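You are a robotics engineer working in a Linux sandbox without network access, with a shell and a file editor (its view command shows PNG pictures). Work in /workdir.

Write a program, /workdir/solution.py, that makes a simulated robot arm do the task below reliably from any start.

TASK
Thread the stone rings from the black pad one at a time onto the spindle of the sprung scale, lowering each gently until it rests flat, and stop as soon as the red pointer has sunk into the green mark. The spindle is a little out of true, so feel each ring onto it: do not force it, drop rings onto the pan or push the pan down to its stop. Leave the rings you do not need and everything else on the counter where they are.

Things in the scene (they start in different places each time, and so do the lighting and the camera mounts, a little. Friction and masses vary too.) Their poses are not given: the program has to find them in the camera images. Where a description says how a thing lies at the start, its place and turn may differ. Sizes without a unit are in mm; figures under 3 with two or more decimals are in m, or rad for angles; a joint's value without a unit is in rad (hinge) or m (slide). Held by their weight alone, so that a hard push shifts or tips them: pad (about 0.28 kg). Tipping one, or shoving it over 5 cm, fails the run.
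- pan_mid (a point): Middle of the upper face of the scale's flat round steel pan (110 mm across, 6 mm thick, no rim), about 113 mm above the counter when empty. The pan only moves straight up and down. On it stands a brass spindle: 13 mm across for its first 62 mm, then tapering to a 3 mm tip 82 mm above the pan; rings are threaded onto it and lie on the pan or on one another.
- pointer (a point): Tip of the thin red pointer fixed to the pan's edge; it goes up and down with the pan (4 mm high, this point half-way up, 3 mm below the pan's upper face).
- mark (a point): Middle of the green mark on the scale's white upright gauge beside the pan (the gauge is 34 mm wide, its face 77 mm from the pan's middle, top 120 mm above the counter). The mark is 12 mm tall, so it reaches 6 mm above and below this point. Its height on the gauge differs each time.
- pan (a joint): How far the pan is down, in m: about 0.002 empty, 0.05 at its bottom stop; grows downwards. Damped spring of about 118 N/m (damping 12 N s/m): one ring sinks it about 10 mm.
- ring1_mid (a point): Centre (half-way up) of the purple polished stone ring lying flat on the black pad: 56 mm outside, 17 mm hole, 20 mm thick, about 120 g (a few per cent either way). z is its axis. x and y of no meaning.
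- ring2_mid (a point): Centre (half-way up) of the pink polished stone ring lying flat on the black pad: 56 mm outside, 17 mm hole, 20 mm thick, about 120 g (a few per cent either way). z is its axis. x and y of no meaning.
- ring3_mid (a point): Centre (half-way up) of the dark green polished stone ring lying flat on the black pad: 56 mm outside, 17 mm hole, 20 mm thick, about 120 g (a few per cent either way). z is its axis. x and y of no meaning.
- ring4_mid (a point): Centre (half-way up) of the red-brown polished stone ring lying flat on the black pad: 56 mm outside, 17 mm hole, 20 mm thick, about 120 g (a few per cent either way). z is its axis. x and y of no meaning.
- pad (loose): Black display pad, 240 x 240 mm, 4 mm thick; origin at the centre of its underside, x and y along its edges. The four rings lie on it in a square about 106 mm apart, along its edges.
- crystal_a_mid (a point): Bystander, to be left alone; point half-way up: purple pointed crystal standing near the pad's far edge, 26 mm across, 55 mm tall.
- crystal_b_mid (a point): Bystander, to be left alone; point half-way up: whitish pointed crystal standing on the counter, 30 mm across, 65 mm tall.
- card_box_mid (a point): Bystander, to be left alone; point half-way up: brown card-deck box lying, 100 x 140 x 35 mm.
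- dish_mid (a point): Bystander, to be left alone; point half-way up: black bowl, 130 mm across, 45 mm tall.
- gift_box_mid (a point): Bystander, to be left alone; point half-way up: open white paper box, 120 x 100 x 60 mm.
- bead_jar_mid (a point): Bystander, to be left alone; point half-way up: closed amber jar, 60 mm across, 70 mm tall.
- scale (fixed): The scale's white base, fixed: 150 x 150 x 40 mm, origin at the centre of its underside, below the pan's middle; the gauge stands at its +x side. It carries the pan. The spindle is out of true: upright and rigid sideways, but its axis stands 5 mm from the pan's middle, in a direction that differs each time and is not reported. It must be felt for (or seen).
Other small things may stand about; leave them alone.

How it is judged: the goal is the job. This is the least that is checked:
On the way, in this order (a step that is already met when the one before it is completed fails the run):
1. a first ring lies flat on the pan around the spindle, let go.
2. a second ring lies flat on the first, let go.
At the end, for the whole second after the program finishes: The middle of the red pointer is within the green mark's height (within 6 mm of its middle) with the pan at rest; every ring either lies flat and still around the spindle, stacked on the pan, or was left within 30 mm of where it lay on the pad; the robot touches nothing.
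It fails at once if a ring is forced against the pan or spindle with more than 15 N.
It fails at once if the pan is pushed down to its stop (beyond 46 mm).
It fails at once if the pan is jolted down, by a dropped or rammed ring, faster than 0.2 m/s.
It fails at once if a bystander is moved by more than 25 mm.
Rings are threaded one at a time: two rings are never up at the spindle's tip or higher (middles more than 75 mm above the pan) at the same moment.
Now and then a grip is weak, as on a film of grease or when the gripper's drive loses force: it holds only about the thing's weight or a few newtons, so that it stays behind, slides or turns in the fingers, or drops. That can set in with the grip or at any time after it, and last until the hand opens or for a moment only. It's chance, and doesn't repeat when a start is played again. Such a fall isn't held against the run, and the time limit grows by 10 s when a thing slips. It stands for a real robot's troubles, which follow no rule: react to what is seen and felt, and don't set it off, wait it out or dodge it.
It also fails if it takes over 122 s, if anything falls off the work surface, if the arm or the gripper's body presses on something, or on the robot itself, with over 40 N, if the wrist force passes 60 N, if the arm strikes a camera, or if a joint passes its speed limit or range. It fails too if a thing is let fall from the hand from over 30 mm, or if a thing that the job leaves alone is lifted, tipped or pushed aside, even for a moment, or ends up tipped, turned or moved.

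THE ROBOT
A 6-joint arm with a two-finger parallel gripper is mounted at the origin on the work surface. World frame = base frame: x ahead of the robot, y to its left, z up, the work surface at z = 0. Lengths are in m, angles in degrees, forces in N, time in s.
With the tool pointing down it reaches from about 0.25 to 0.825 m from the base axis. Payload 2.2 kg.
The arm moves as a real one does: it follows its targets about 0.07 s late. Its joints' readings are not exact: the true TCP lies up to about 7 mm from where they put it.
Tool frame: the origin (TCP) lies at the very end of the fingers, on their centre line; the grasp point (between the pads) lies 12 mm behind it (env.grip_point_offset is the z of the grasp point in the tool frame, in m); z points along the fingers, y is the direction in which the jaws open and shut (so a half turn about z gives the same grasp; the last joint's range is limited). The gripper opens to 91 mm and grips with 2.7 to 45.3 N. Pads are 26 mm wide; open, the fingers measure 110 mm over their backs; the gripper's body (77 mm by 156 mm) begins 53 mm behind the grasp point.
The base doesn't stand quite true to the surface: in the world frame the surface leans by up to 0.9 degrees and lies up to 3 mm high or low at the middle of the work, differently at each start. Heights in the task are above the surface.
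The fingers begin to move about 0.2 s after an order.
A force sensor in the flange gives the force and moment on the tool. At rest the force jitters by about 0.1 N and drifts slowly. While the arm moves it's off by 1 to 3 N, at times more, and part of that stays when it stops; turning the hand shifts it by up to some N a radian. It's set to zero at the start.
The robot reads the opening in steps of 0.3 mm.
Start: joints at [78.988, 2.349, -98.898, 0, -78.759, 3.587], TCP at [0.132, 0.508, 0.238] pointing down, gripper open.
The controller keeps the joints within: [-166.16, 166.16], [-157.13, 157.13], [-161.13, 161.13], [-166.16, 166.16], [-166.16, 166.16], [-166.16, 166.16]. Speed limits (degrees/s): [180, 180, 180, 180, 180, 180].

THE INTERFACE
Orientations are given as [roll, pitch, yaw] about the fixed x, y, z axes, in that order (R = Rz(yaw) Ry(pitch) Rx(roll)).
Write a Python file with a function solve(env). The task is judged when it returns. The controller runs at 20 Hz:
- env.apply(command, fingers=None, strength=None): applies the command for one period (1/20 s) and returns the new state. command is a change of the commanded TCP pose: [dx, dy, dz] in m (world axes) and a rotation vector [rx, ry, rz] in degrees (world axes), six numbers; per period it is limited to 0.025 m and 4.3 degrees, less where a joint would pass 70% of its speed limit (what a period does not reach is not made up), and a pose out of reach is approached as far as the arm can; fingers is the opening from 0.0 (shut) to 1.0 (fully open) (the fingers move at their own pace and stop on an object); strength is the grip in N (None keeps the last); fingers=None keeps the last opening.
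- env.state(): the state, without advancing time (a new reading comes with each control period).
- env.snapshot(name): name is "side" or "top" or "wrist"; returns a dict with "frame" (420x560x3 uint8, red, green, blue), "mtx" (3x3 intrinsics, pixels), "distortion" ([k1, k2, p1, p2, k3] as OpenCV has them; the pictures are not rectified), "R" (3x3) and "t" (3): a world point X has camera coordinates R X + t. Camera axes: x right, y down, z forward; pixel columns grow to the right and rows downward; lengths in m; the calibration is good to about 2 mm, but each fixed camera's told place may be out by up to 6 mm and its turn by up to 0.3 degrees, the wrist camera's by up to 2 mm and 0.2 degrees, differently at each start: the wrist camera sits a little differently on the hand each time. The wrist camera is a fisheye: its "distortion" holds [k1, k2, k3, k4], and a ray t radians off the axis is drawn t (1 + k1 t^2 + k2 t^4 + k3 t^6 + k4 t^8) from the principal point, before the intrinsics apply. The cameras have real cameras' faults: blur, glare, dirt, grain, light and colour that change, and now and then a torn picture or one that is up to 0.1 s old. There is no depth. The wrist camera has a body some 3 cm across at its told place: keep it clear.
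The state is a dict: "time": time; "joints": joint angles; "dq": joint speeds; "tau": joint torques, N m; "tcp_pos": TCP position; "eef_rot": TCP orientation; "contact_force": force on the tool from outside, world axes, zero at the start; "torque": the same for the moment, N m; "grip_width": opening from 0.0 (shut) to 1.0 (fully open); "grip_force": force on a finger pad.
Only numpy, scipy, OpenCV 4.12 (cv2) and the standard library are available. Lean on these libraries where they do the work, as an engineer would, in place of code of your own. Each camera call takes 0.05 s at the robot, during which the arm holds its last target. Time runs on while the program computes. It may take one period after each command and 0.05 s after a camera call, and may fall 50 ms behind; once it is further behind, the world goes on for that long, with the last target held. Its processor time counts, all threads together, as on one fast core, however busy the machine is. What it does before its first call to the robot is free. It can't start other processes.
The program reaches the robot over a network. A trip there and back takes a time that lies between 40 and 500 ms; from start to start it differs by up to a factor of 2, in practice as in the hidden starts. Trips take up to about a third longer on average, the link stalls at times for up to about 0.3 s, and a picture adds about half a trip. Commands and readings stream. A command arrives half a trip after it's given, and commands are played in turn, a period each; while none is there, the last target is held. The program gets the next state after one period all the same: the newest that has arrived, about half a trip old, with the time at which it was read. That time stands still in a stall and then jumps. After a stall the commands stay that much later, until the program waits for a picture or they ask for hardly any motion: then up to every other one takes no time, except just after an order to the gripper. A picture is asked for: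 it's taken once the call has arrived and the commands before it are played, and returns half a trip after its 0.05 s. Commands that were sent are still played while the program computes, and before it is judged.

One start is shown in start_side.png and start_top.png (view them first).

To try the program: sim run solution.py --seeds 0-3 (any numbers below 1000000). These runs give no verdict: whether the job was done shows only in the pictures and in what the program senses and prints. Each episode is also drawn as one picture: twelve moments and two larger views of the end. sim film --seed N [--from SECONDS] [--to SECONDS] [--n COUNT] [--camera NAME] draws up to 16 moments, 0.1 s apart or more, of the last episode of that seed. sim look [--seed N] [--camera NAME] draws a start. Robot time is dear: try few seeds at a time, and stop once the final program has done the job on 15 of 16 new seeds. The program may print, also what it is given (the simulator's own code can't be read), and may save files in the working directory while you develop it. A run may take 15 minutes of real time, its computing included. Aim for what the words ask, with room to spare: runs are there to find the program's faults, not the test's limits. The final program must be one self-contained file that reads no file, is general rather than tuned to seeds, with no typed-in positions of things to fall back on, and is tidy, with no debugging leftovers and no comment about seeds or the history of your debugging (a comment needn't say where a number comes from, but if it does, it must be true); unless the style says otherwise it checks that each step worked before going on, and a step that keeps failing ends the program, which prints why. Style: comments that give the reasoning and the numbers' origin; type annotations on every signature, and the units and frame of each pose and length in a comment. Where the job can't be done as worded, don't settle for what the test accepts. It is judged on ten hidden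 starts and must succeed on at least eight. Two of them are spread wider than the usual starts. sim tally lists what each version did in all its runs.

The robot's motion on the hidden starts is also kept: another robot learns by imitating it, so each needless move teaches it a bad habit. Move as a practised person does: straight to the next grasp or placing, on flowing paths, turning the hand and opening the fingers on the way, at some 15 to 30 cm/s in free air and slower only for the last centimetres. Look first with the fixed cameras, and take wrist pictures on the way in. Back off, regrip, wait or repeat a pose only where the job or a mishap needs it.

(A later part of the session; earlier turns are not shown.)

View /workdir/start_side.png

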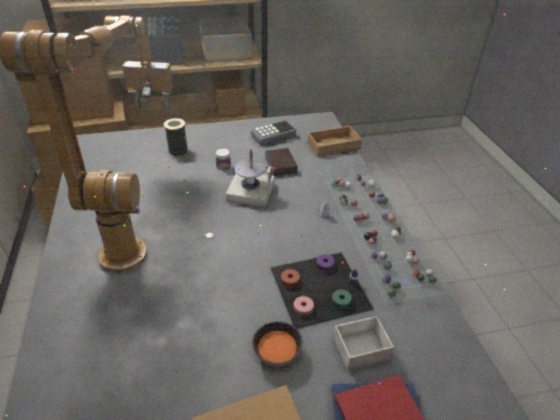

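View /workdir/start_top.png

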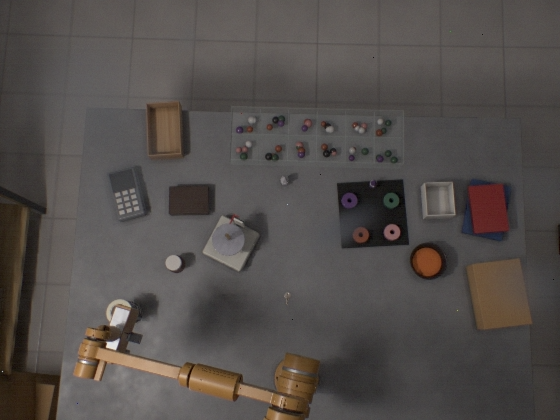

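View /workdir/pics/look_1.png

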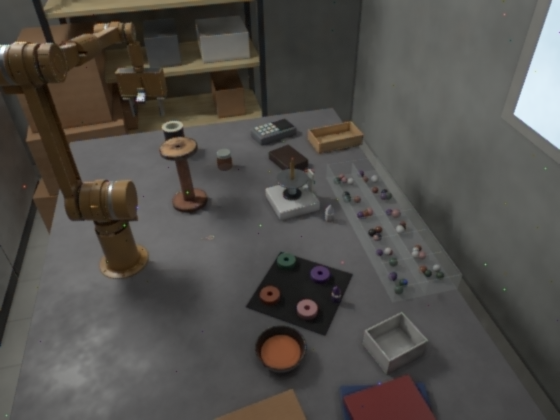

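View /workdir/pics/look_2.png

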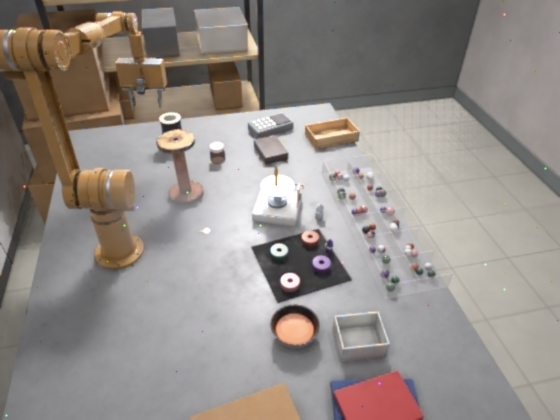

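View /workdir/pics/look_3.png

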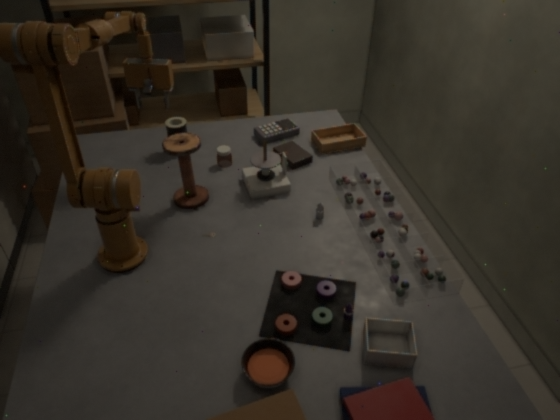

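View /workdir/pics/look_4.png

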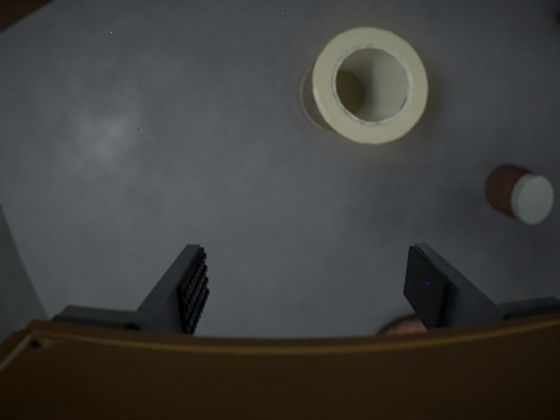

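```bash
cd /workdir; for s in 0 1 2 3 4 5 6 7 8 9 10 11; do f=$(sim look --seed $s --camera top | awk '{print $2}'); cp $f data/looktop_$s.png;  f=$(sim look --seed $s --camera side | awk '{print $2}'); cp $f data/lookside_$s.png; done
cat > mosaic.py <<'E'
import cv2,numpy as np
def mosaic(ims,cols):
    while len(ims)%cols: ims.append(np.zeros_like(ims[0]))
    return np.vstack([np.hstack(ims[i:i+cols]) for i in range(0,len(ims),cols)])
E
python3 -c "
from mosaic import *
cv2.imwrite('m1.png',mosaic([cv2.resize(cv2.imread(f'data/looktop_{s}.png')[100:370,100:480],None,fx=1.6,fy=1.6,interpolation=cv2.INTER_CUBIC) for s in range(12)],3))
cv2.imwrite('m2.png',mosaic([cv2.resize(cv2.imread(f'data/lookside_{s}.png')[100:370,120:440],None,fx=1.8,fy=1.8,interpolation=cv2.INTER_CUBIC) for s in range(12)],3))
"
```

View /workdir/m1.png

View /workdir/m2.png

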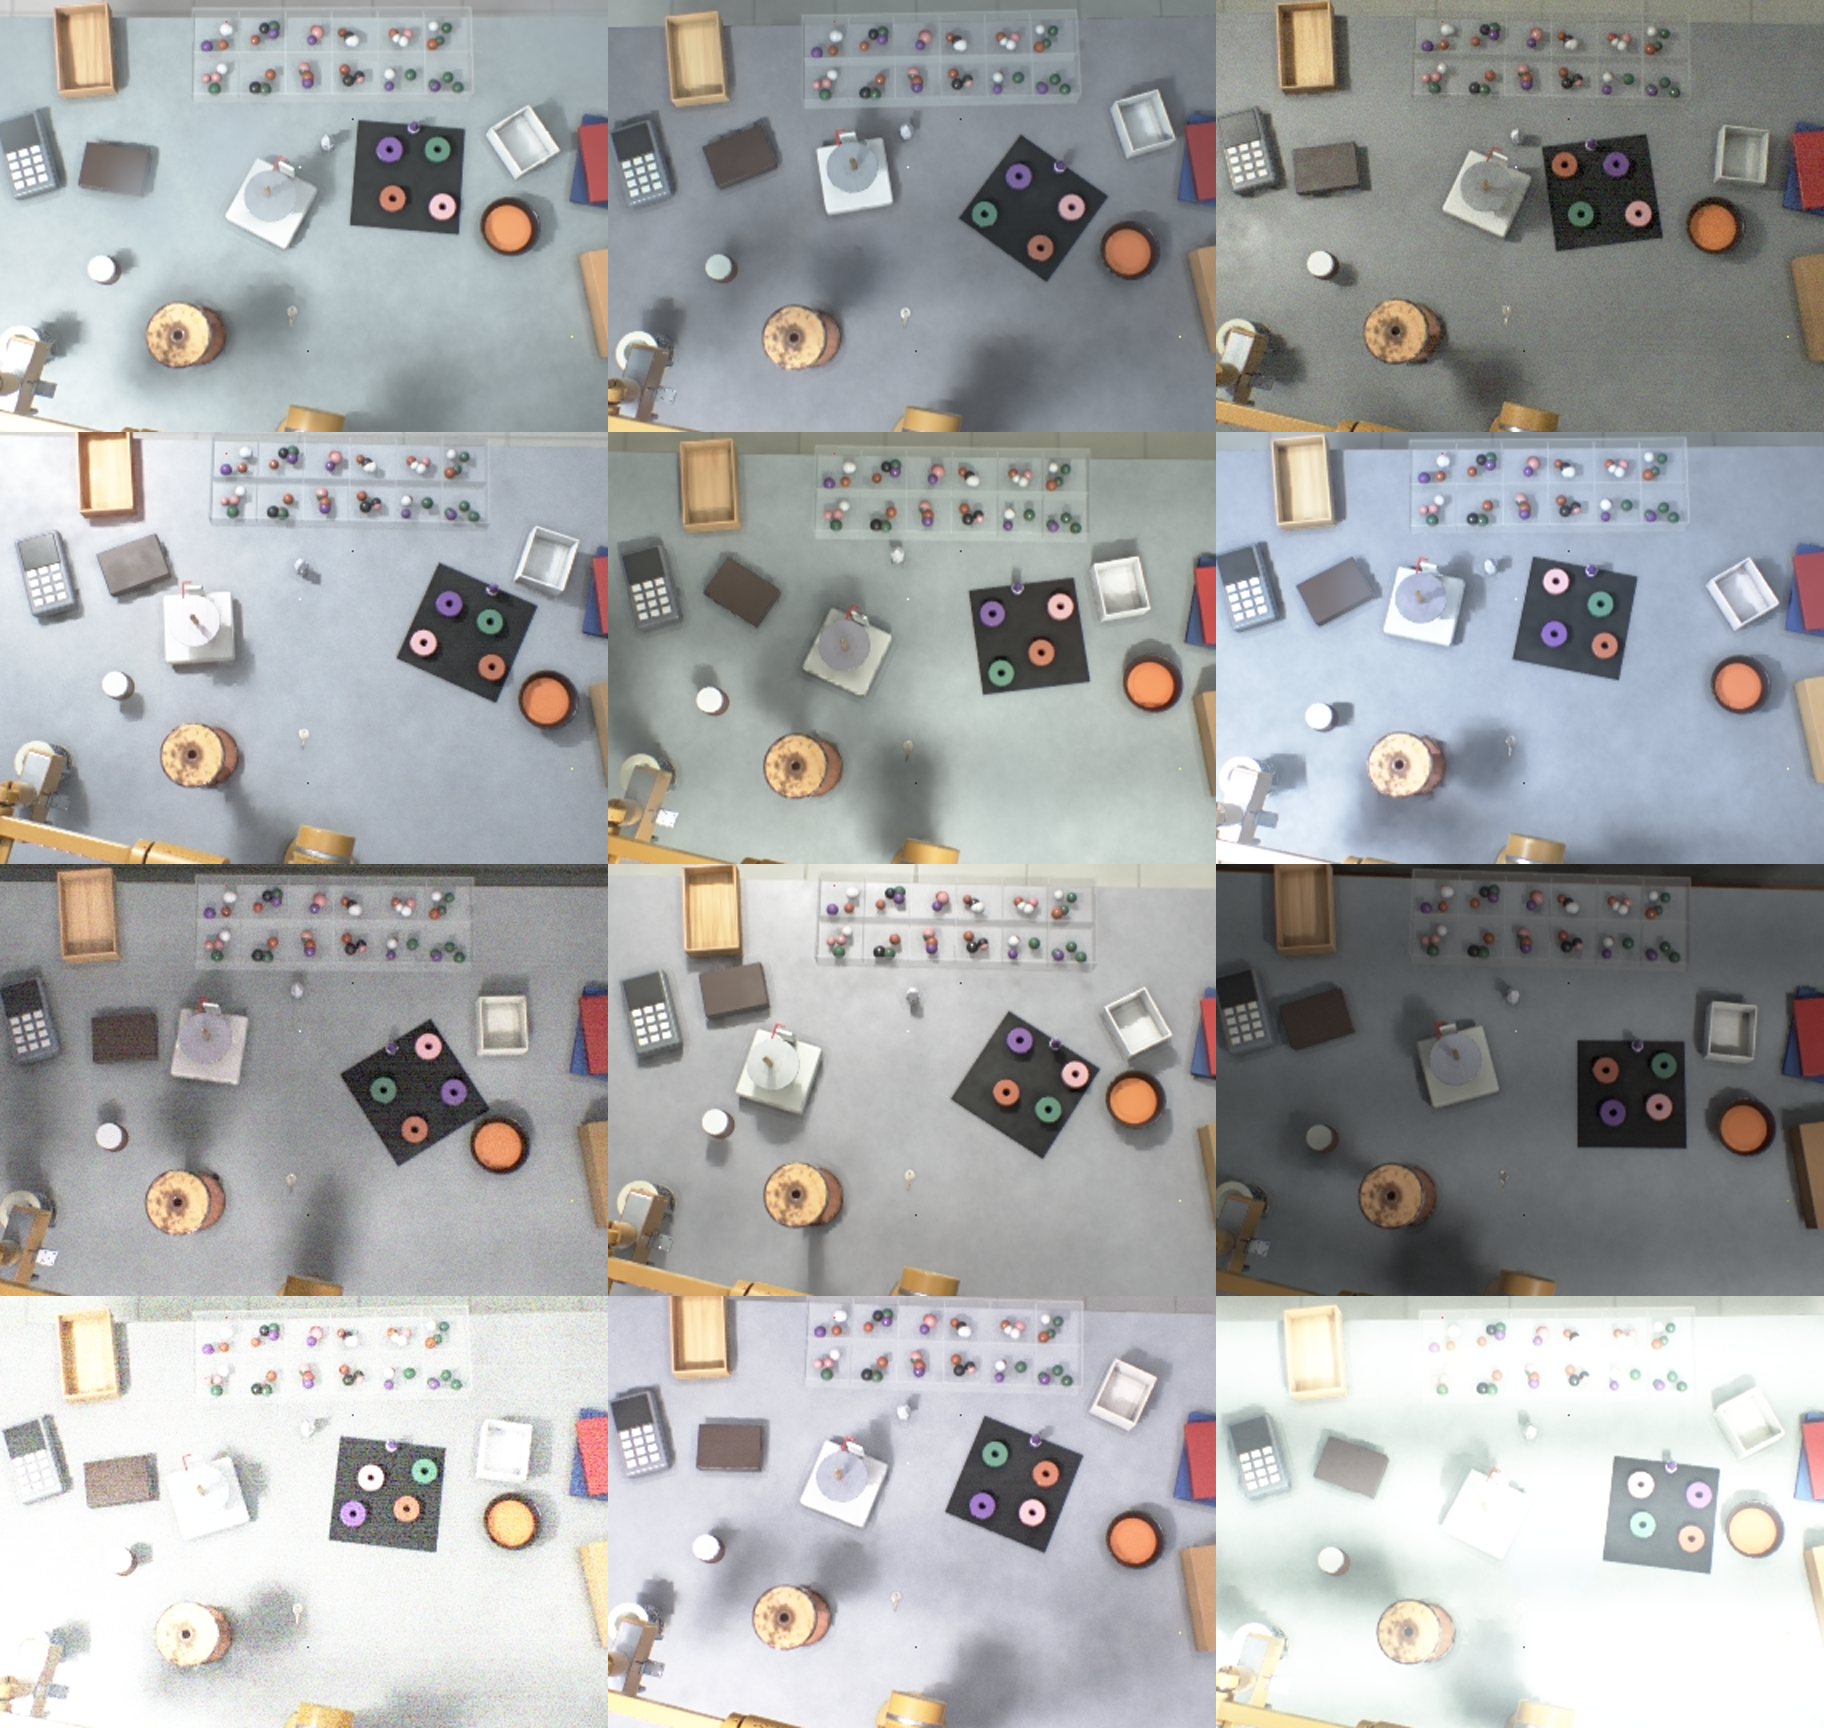

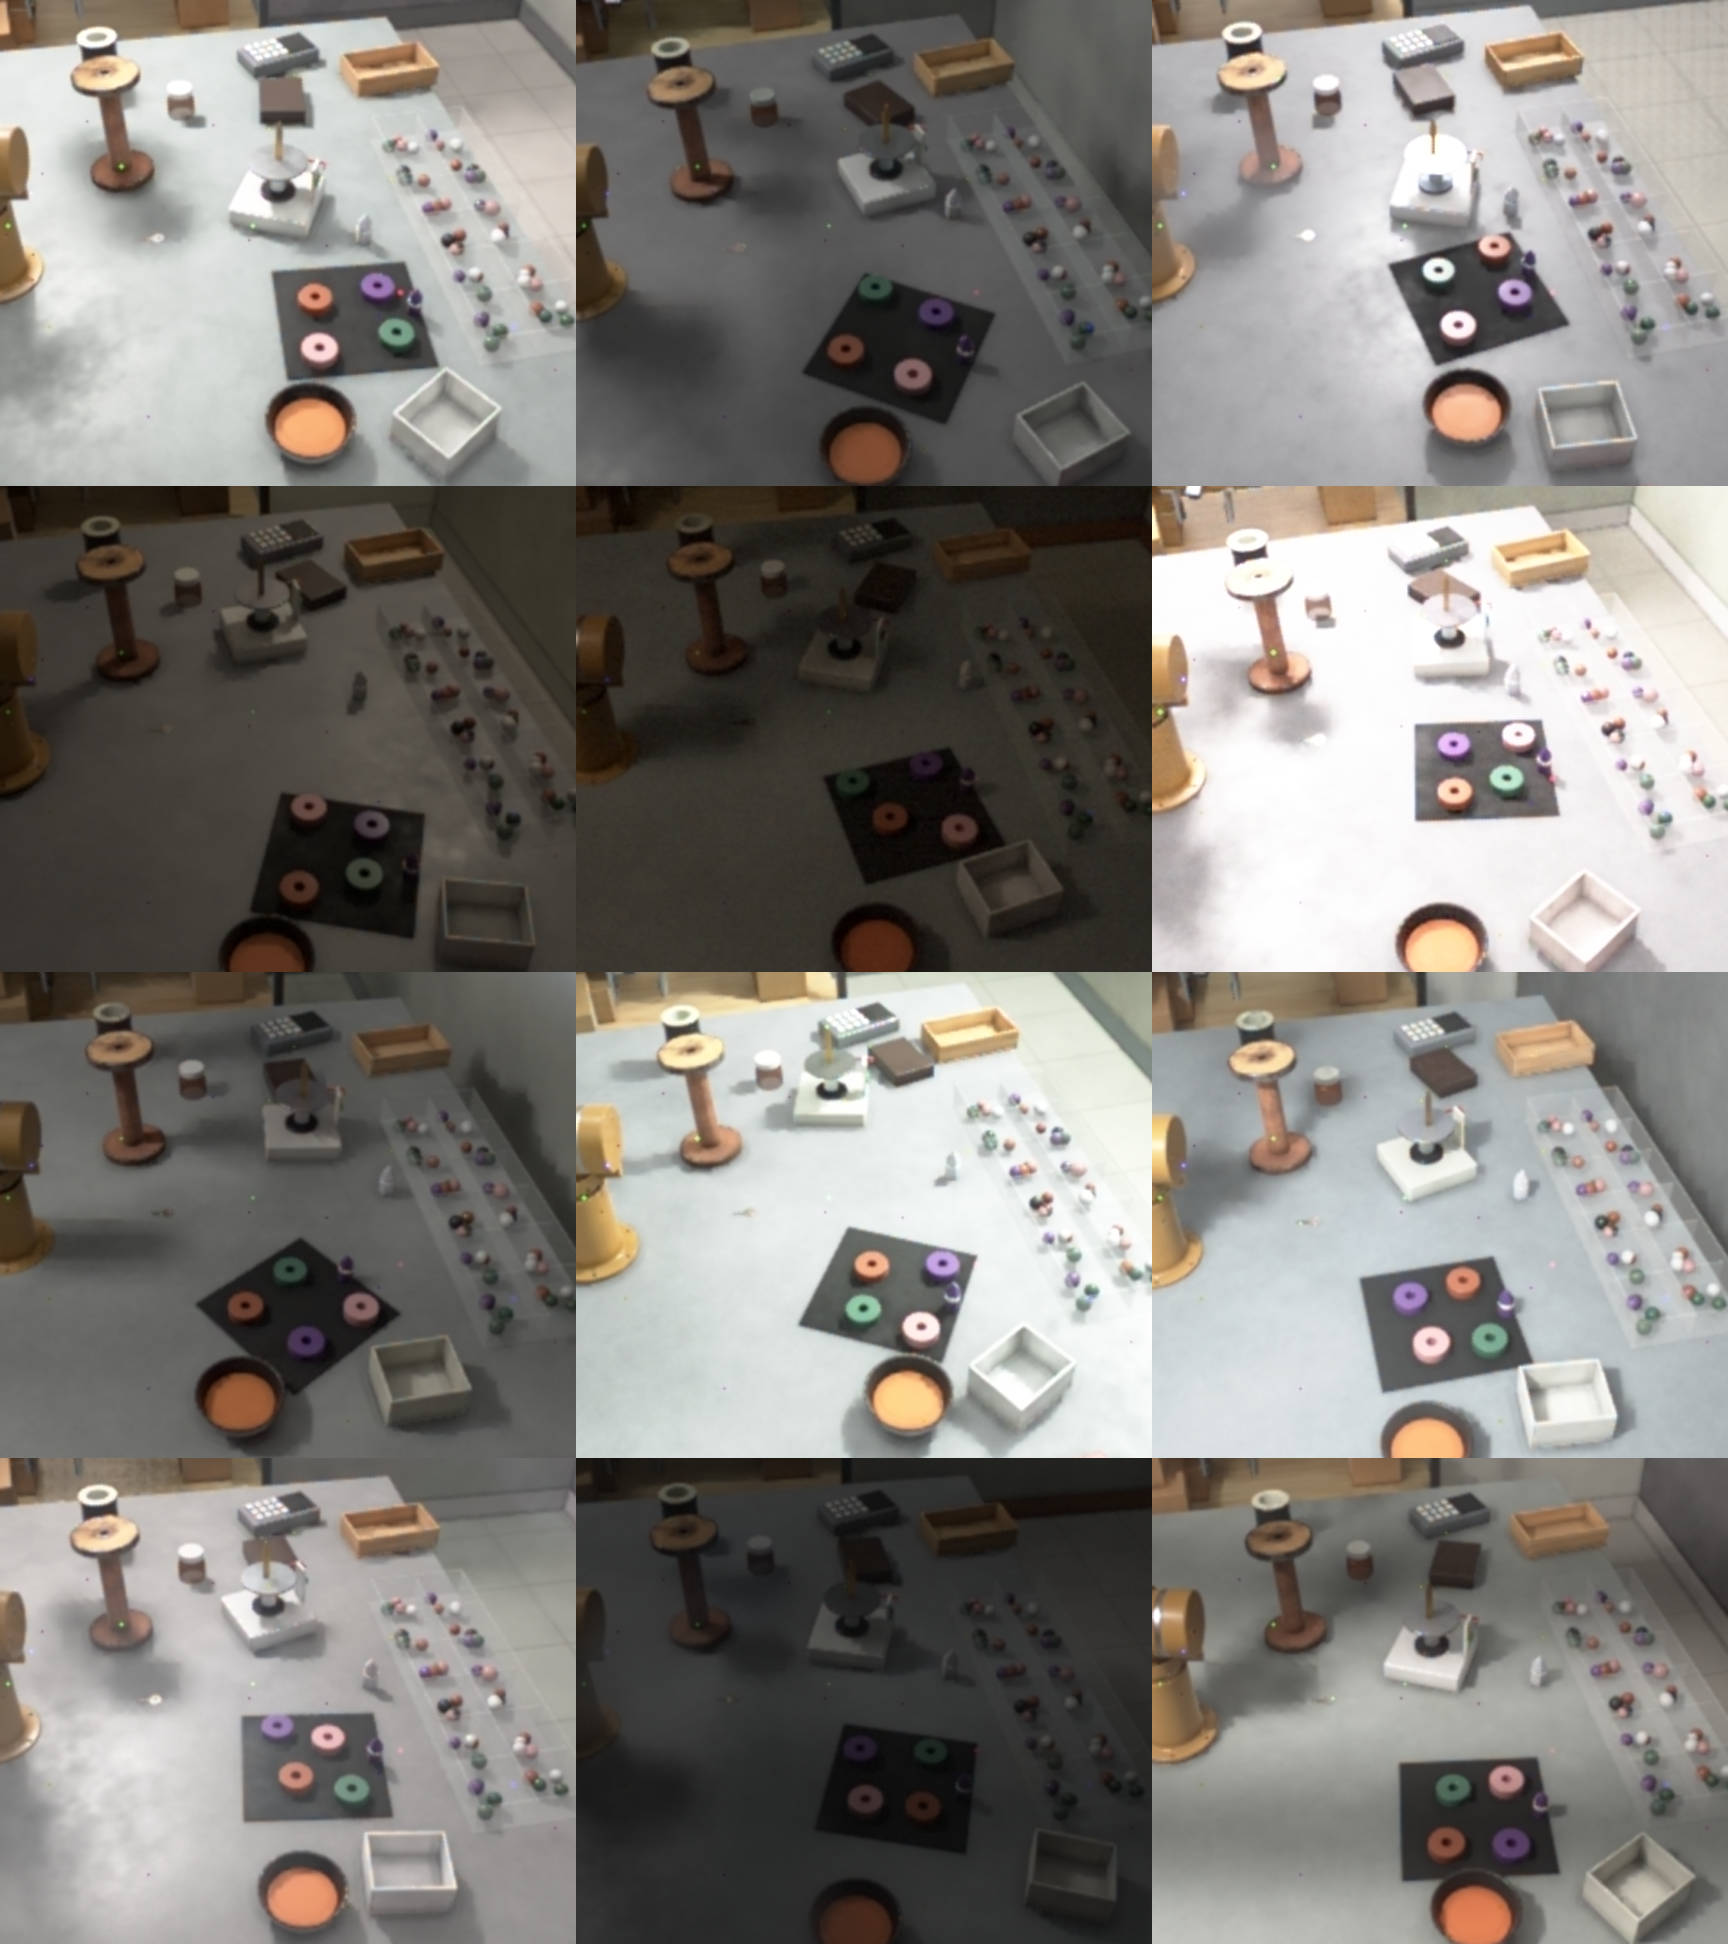

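```bash
cd /workdir; cat > geo.py <<'E'
import numpy as np, cv2, pickle, glob
from scipy.spatial.transform import Rotation as Rot
np.set_printoptions(precision=4,suppress=True,linewidth=160)
def back(c,uv,z):
    n=cv2.undistortPoints(np.array([[uv]],float),c['mtx'],c['distortion']).ravel()
    d=c['R'].T@np.r_[n,1]; o=-c['R'].T@c['t']; return o+d*(z-o[2])/d[2]
E
python3 -c "
from geo import *
for f in sorted(glob.glob('data/start_*')):
    d=pickle.load(open(f,'rb')); s=d['state']
    R=Rot.from_euler('xyz',s['eef_rot'],degrees=True).as_matrix(); c=d['wrist']
    print('cam in tool',R.T@(-c['R'].T@c['t']-s['tcp_pos'])); print((c['R']@R).T)
    for n in ['top','side']: print(n,-d[n]['R'].T@d[n]['t'])
d=pickle.load(open(sorted(glob.glob('data/start_*'))[0],'rb'))
print(back(d['top'],(100+270/1.6,100+195/1.6),.113),back(d['top'],(100+408/1.6,100+178/1.6),.0))
for z in (.2,.25,.3): print(back(d['top'],(100+178/1.6,100+335/1.6),z),back(d['side'],(120+105/1.8,100+73/1.8),z))
a=cv2.imread('pics/look_2.png')[20:125,100:190];b=cv2.imread('data/looktop_8.png')[290:395,80:170]
cv2.imwrite('m1.png',cv2.resize(np.hstack([a,b]),None,fx=8,fy=8,interpolation=cv2.INTER_CUBIC))
"
```

View /workdir/m1.png

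```text
cam in tool [ 0.0669 -0.0132 -0.1516]
[[ 0.     -0.9686 -0.2488]
 [ 1.     -0.0003  0.0011]
 [-0.0011 -0.2488  0.9686]]
top [0.1685 0.0102 2.0427]
side [ 0.2798 -1.108   1.0487]
cam in tool [ 0.0669 -0.0132 -0.1516]
[[ 0.     -0.9686 -0.2488]
 [ 1.     -0.0003  0.0011]
 [-0.0011 -0.2488  0.9686]]
top [ 0.1612 -0.0189  2.0201]
side [ 0.2675 -1.1318  1.0239]
[0.5138 0.1021 0.113 ] [ 0.5663 -0.2025  0.    ]
[0.2226 0.282  0.2   ] [0.2277 0.3384 0.2   ]
[0.2211 0.2746 0.25  ] [0.2308 0.2531 0.25  ]
[0.2197 0.2673 0.3   ] [0.2339 0.1679 0.3   ]
```

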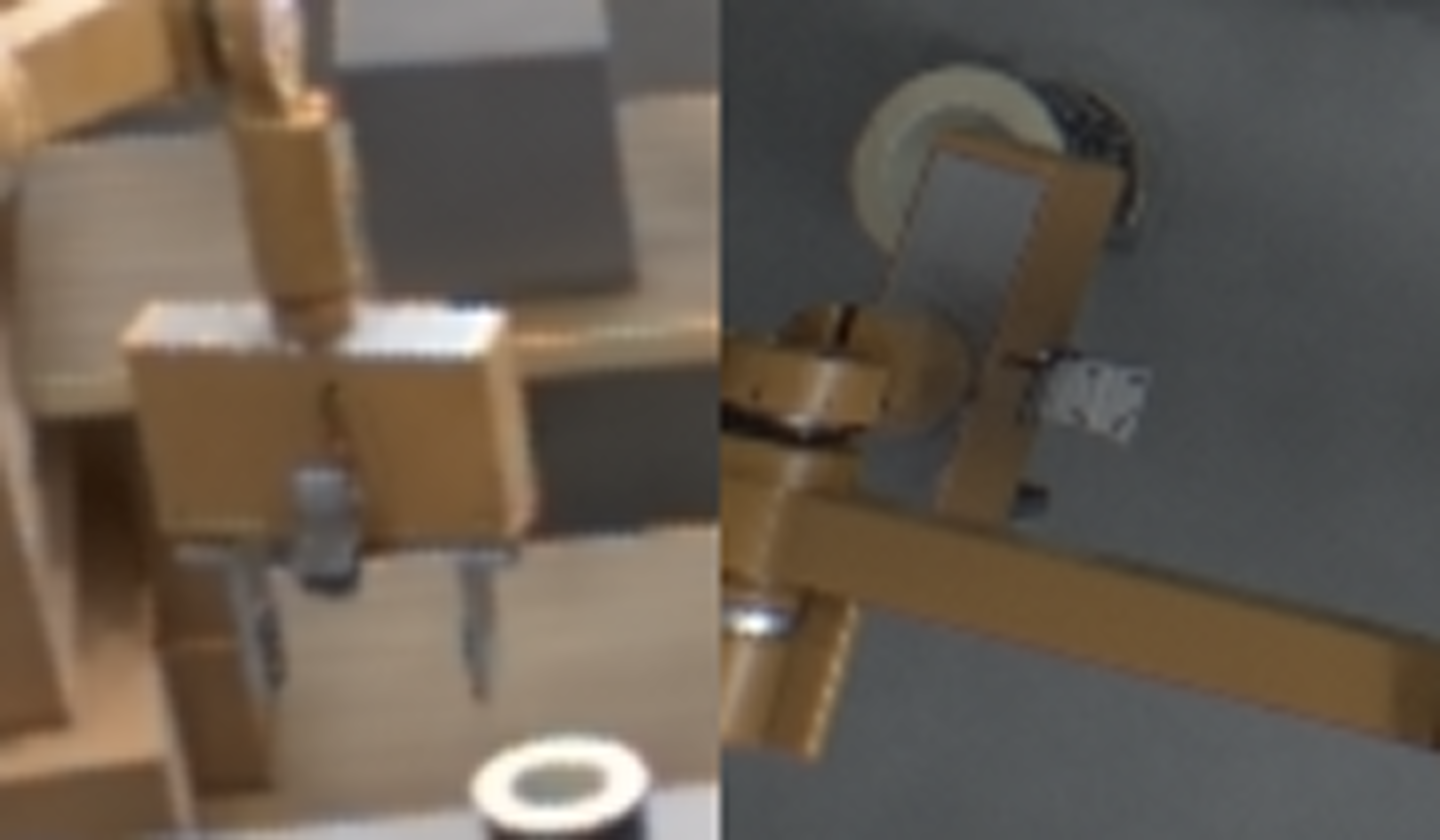

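```bash
cd /workdir; cat > probe1.py <<'E'
import numpy as np, cv2, pickle, time
from scipy.spatial.transform import Rotation as Rot
def ori(yaw,lean): return Rot.from_euler('z',yaw,degrees=True)*Rot.from_euler('y',-lean,degrees=True)*Rot.from_euler('x',180,degrees=True)
def solve(env):
    np.set_printoptions(precision=4,suppress=True)
    s=env.state(); st={'p':s['tcp_pos'].copy(),'R':Rot.from_euler('xyz',s['eef_rot'],degrees=True)}
    log=[];shots=[]
    def mv(p,R,v=.25,f=None,g=None):
        p=np.array(p,float);dp=p-st['p'];dr=(R*st['R'].inv()).as_rotvec(degrees=True)
        n=int(max(np.linalg.norm(dp)/v,np.linalg.norm(dr)/40,.3)*20*1.4)
        u=(1-np.cos(np.linspace(0,np.pi,n+1)))/2
        for d in np.diff(u): log.append(env.apply(np.r_[dp*d,dr*d],f,g))
        st['p']=p;st['R']=R
    def wait(n,f=None,g=None):
        for i in range(n): log.append(env.apply(np.zeros(6),f,g))
    def shot(n):
        wait(4);d=env.snapshot(n);d['name']=n;d['state']=env.state();shots.append(d)
        s=d['state'];print(len(shots)-1,n,s['time'],s['tcp_pos']-st['p'],s['joints'],s['contact_force'])
    S=np.array([.514,.102,0]);P=np.array([.566,-.2,0])
    mv([.2,.5,.33],ori(65,5))
    mv(S+[-.12,0.03,.29],ori(0,35));shot('wrist')
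    mv(S+[-.10,0.0,.22],ori(0,35));shot('wrist')
    mv(S+[0,0,.23],ori(0,24));shot('wrist')
    mv(P+[0,0,.2],ori(-15,24));shot('wrist')
    mv(P+[0,0,.1],ori(-15,24));shot('wrist')
    mv([.35,-.55,.5],ori(0,0));shot('side');shot('top')
    pickle.dump((log,shots),open('data/p1.pkl','wb'))
E
sim run probe1.py --seeds 0; python3 -c "
from geo import *;from mosaic import *
log,shots=pickle.load(open('data/p1.pkl','rb'))
cv2.imwrite('m1.png',mosaic([cv2.resize(s['frame'][...,::-1],None,fx=1.5,fy=1.5,interpolation=cv2.INTER_CUBIC) for s in shots[:6]],2))
"
```

View /workdir/m1.png

```text
seed 0: ran (15.48 s)
  peaks (forces smoothed over 0.04 s; joint_speed as a share of its limit): {'wrist_N': 1.65, 'joint_speed': 0.41}
  printed:
    0 wrist 3.5917 [0.0001 0.0002 0.0009] [  37.3616  -42.0028 -134.264   -23.5868  -60.7356   44.0687] [ 2.8917 -4.2826  3.1319]
    1 wrist 4.6917 [-0.0003 -0.0006 -0.0001] [  29.4459  -39.9694 -140.9888  -21.8592  -49.6956   39.3606] [ 3.0196 -4.9173  3.326 ]
    2 wrist 5.975 [0.0005 0.0015 0.0011] [  19.3242  -14.7697 -119.2175   -9.6875  -52.981    23.514 ] [ 4.0567 -4.7364  1.9987]
    3 wrist 8.3417 [-0.0003  0.      0.0009] [ -16.6631   -2.0849 -110.568     0.9039  -47.4481   -2.0922] [ 3.3981 -6.      2.8624]
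    4 wrist 9.55 [ 0.0005 -0.0002  0.0002] [ -16.6631    4.7441 -115.8543    1.1336  -35.3695   -2.4075] [ 4.0598 -6.3166  1.9171]
    5 side 13.4083 [-0.      0.0006  0.001 ] [ -54.6645   26.2586  -40.8151    0.1239 -112.8565  -54.6278] [ 3.6087 -4.6306 -0.0629]
    6 top 14.0417 [-0.      0.0002  0.001 ] [ -54.6648   26.3111  -40.7472    0.0826 -112.86    -54.6271] [ 4.0282 -4.064  -0.086 ]
seed 0 drawn, picture: /workdir/pics/film_3_0.png
1 run
```

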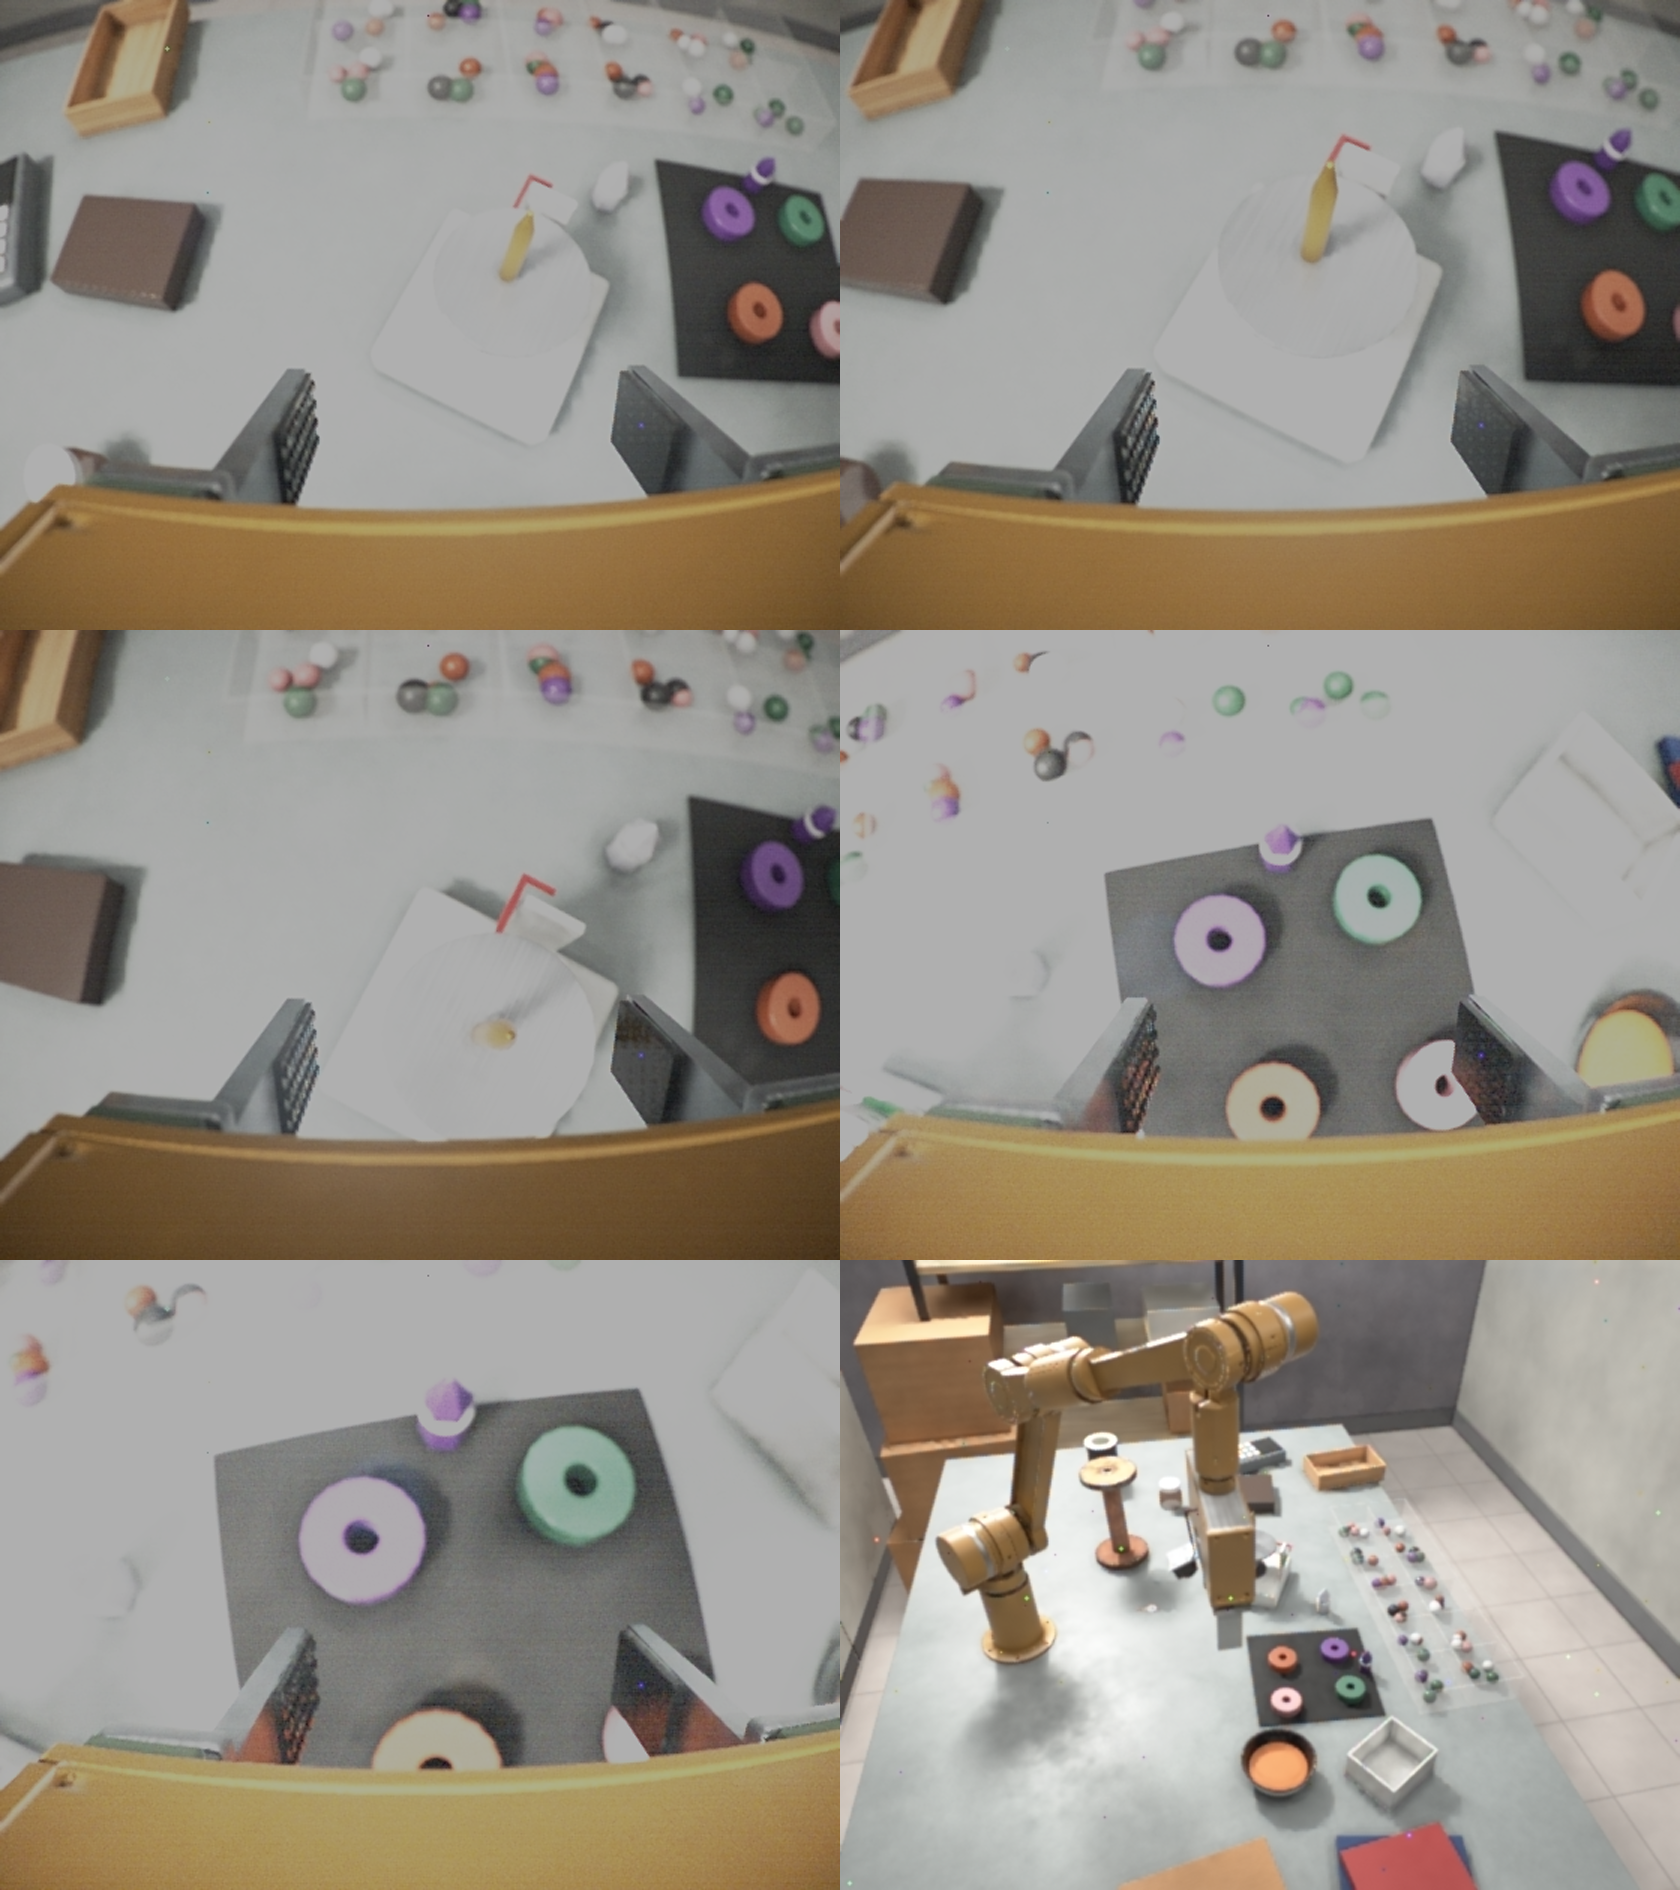

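View /workdir/pics/film_3_0.png

```bash
cd /workdir; python3 -c "
from geo import *;from mosaic import *
log,shots=pickle.load(open('data/p1.pkl','rb'))
import matplotlib; matplotlib.use('Agg'); import matplotlib.pyplot as plt
t=[s['time'] for s in log]
f,a=plt.subplots(3,1,figsize=(14,10))
a[0].plot(t,[s['contact_force'] for s in log],'.-');a[1].plot(t,[s['torque'] for s in log]);a[2].plot(t,[s['tcp_pos'] for s in log]);plt.savefig('m2.png')
"; python3 -c "
from geo import *;from mosaic import *
log,shots=pickle.load(open('data/p1.pkl','rb'))
ims=[cv2.resize(shots[5]['frame'][130:280,190:340,::-1],(900,900),interpolation=cv2.INTER_CUBIC),cv2.resize(shots[2]['frame'][150:300,270:420,::-1],(900,900),interpolation=cv2.INTER_CUBIC)]
cv2.imwrite('m1.png',mosaic(ims,2))"
```

View /workdir/m1.png

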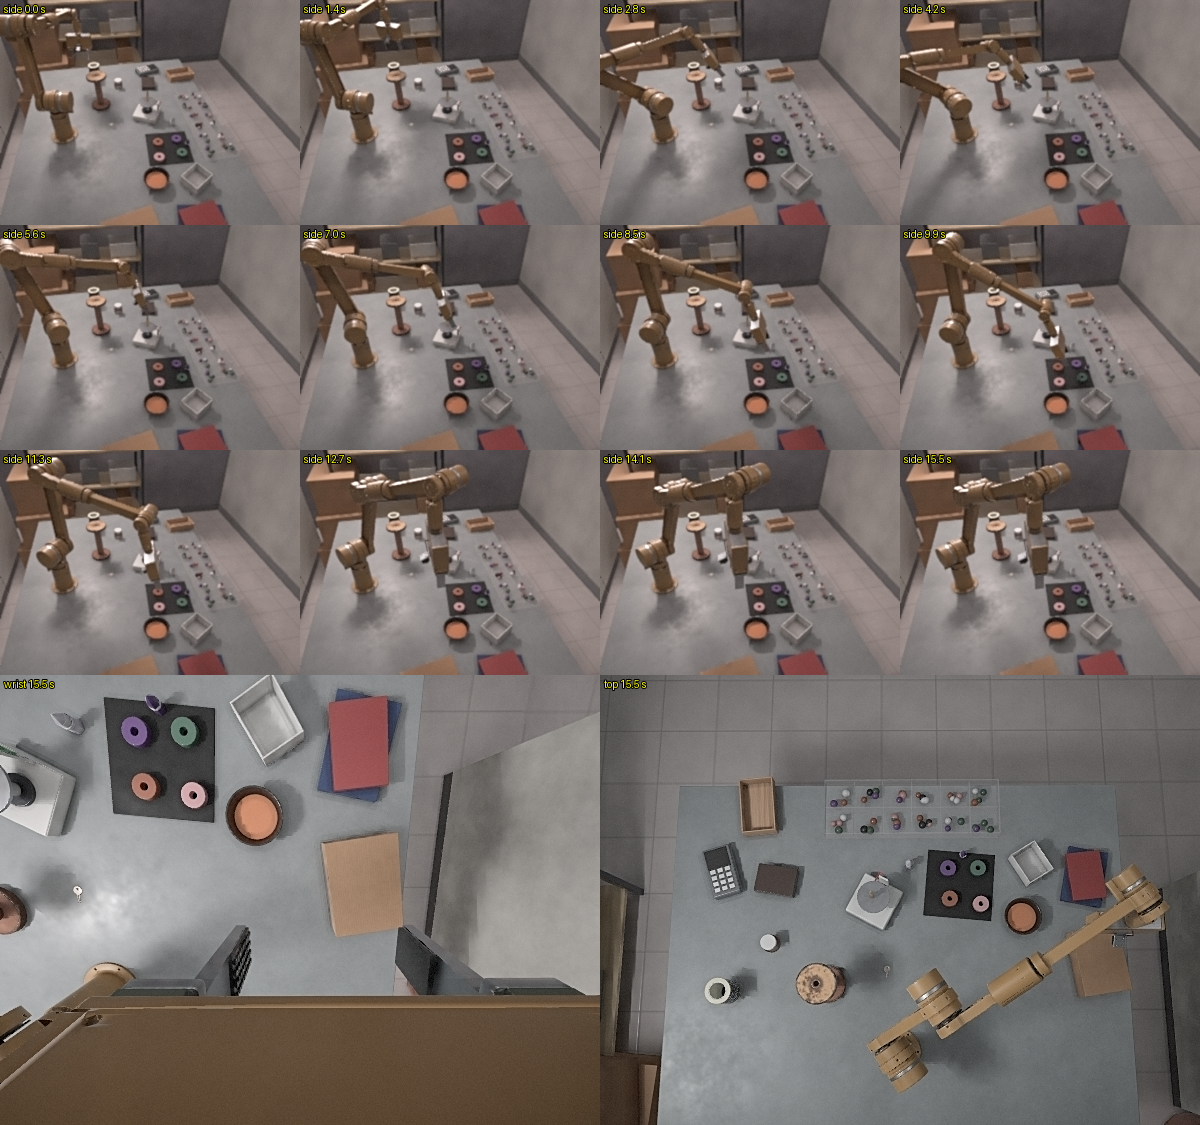

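```text
Traceback (most recent call last):
  File "<string>", line 4, in <module>
    import matplotlib; matplotlib.use('Agg'); import matplotlib.pyplot as plt
    ^^^^^^^^^^^^^^^^^
ModuleNotFoundError: No module named 'matplotlib'
```

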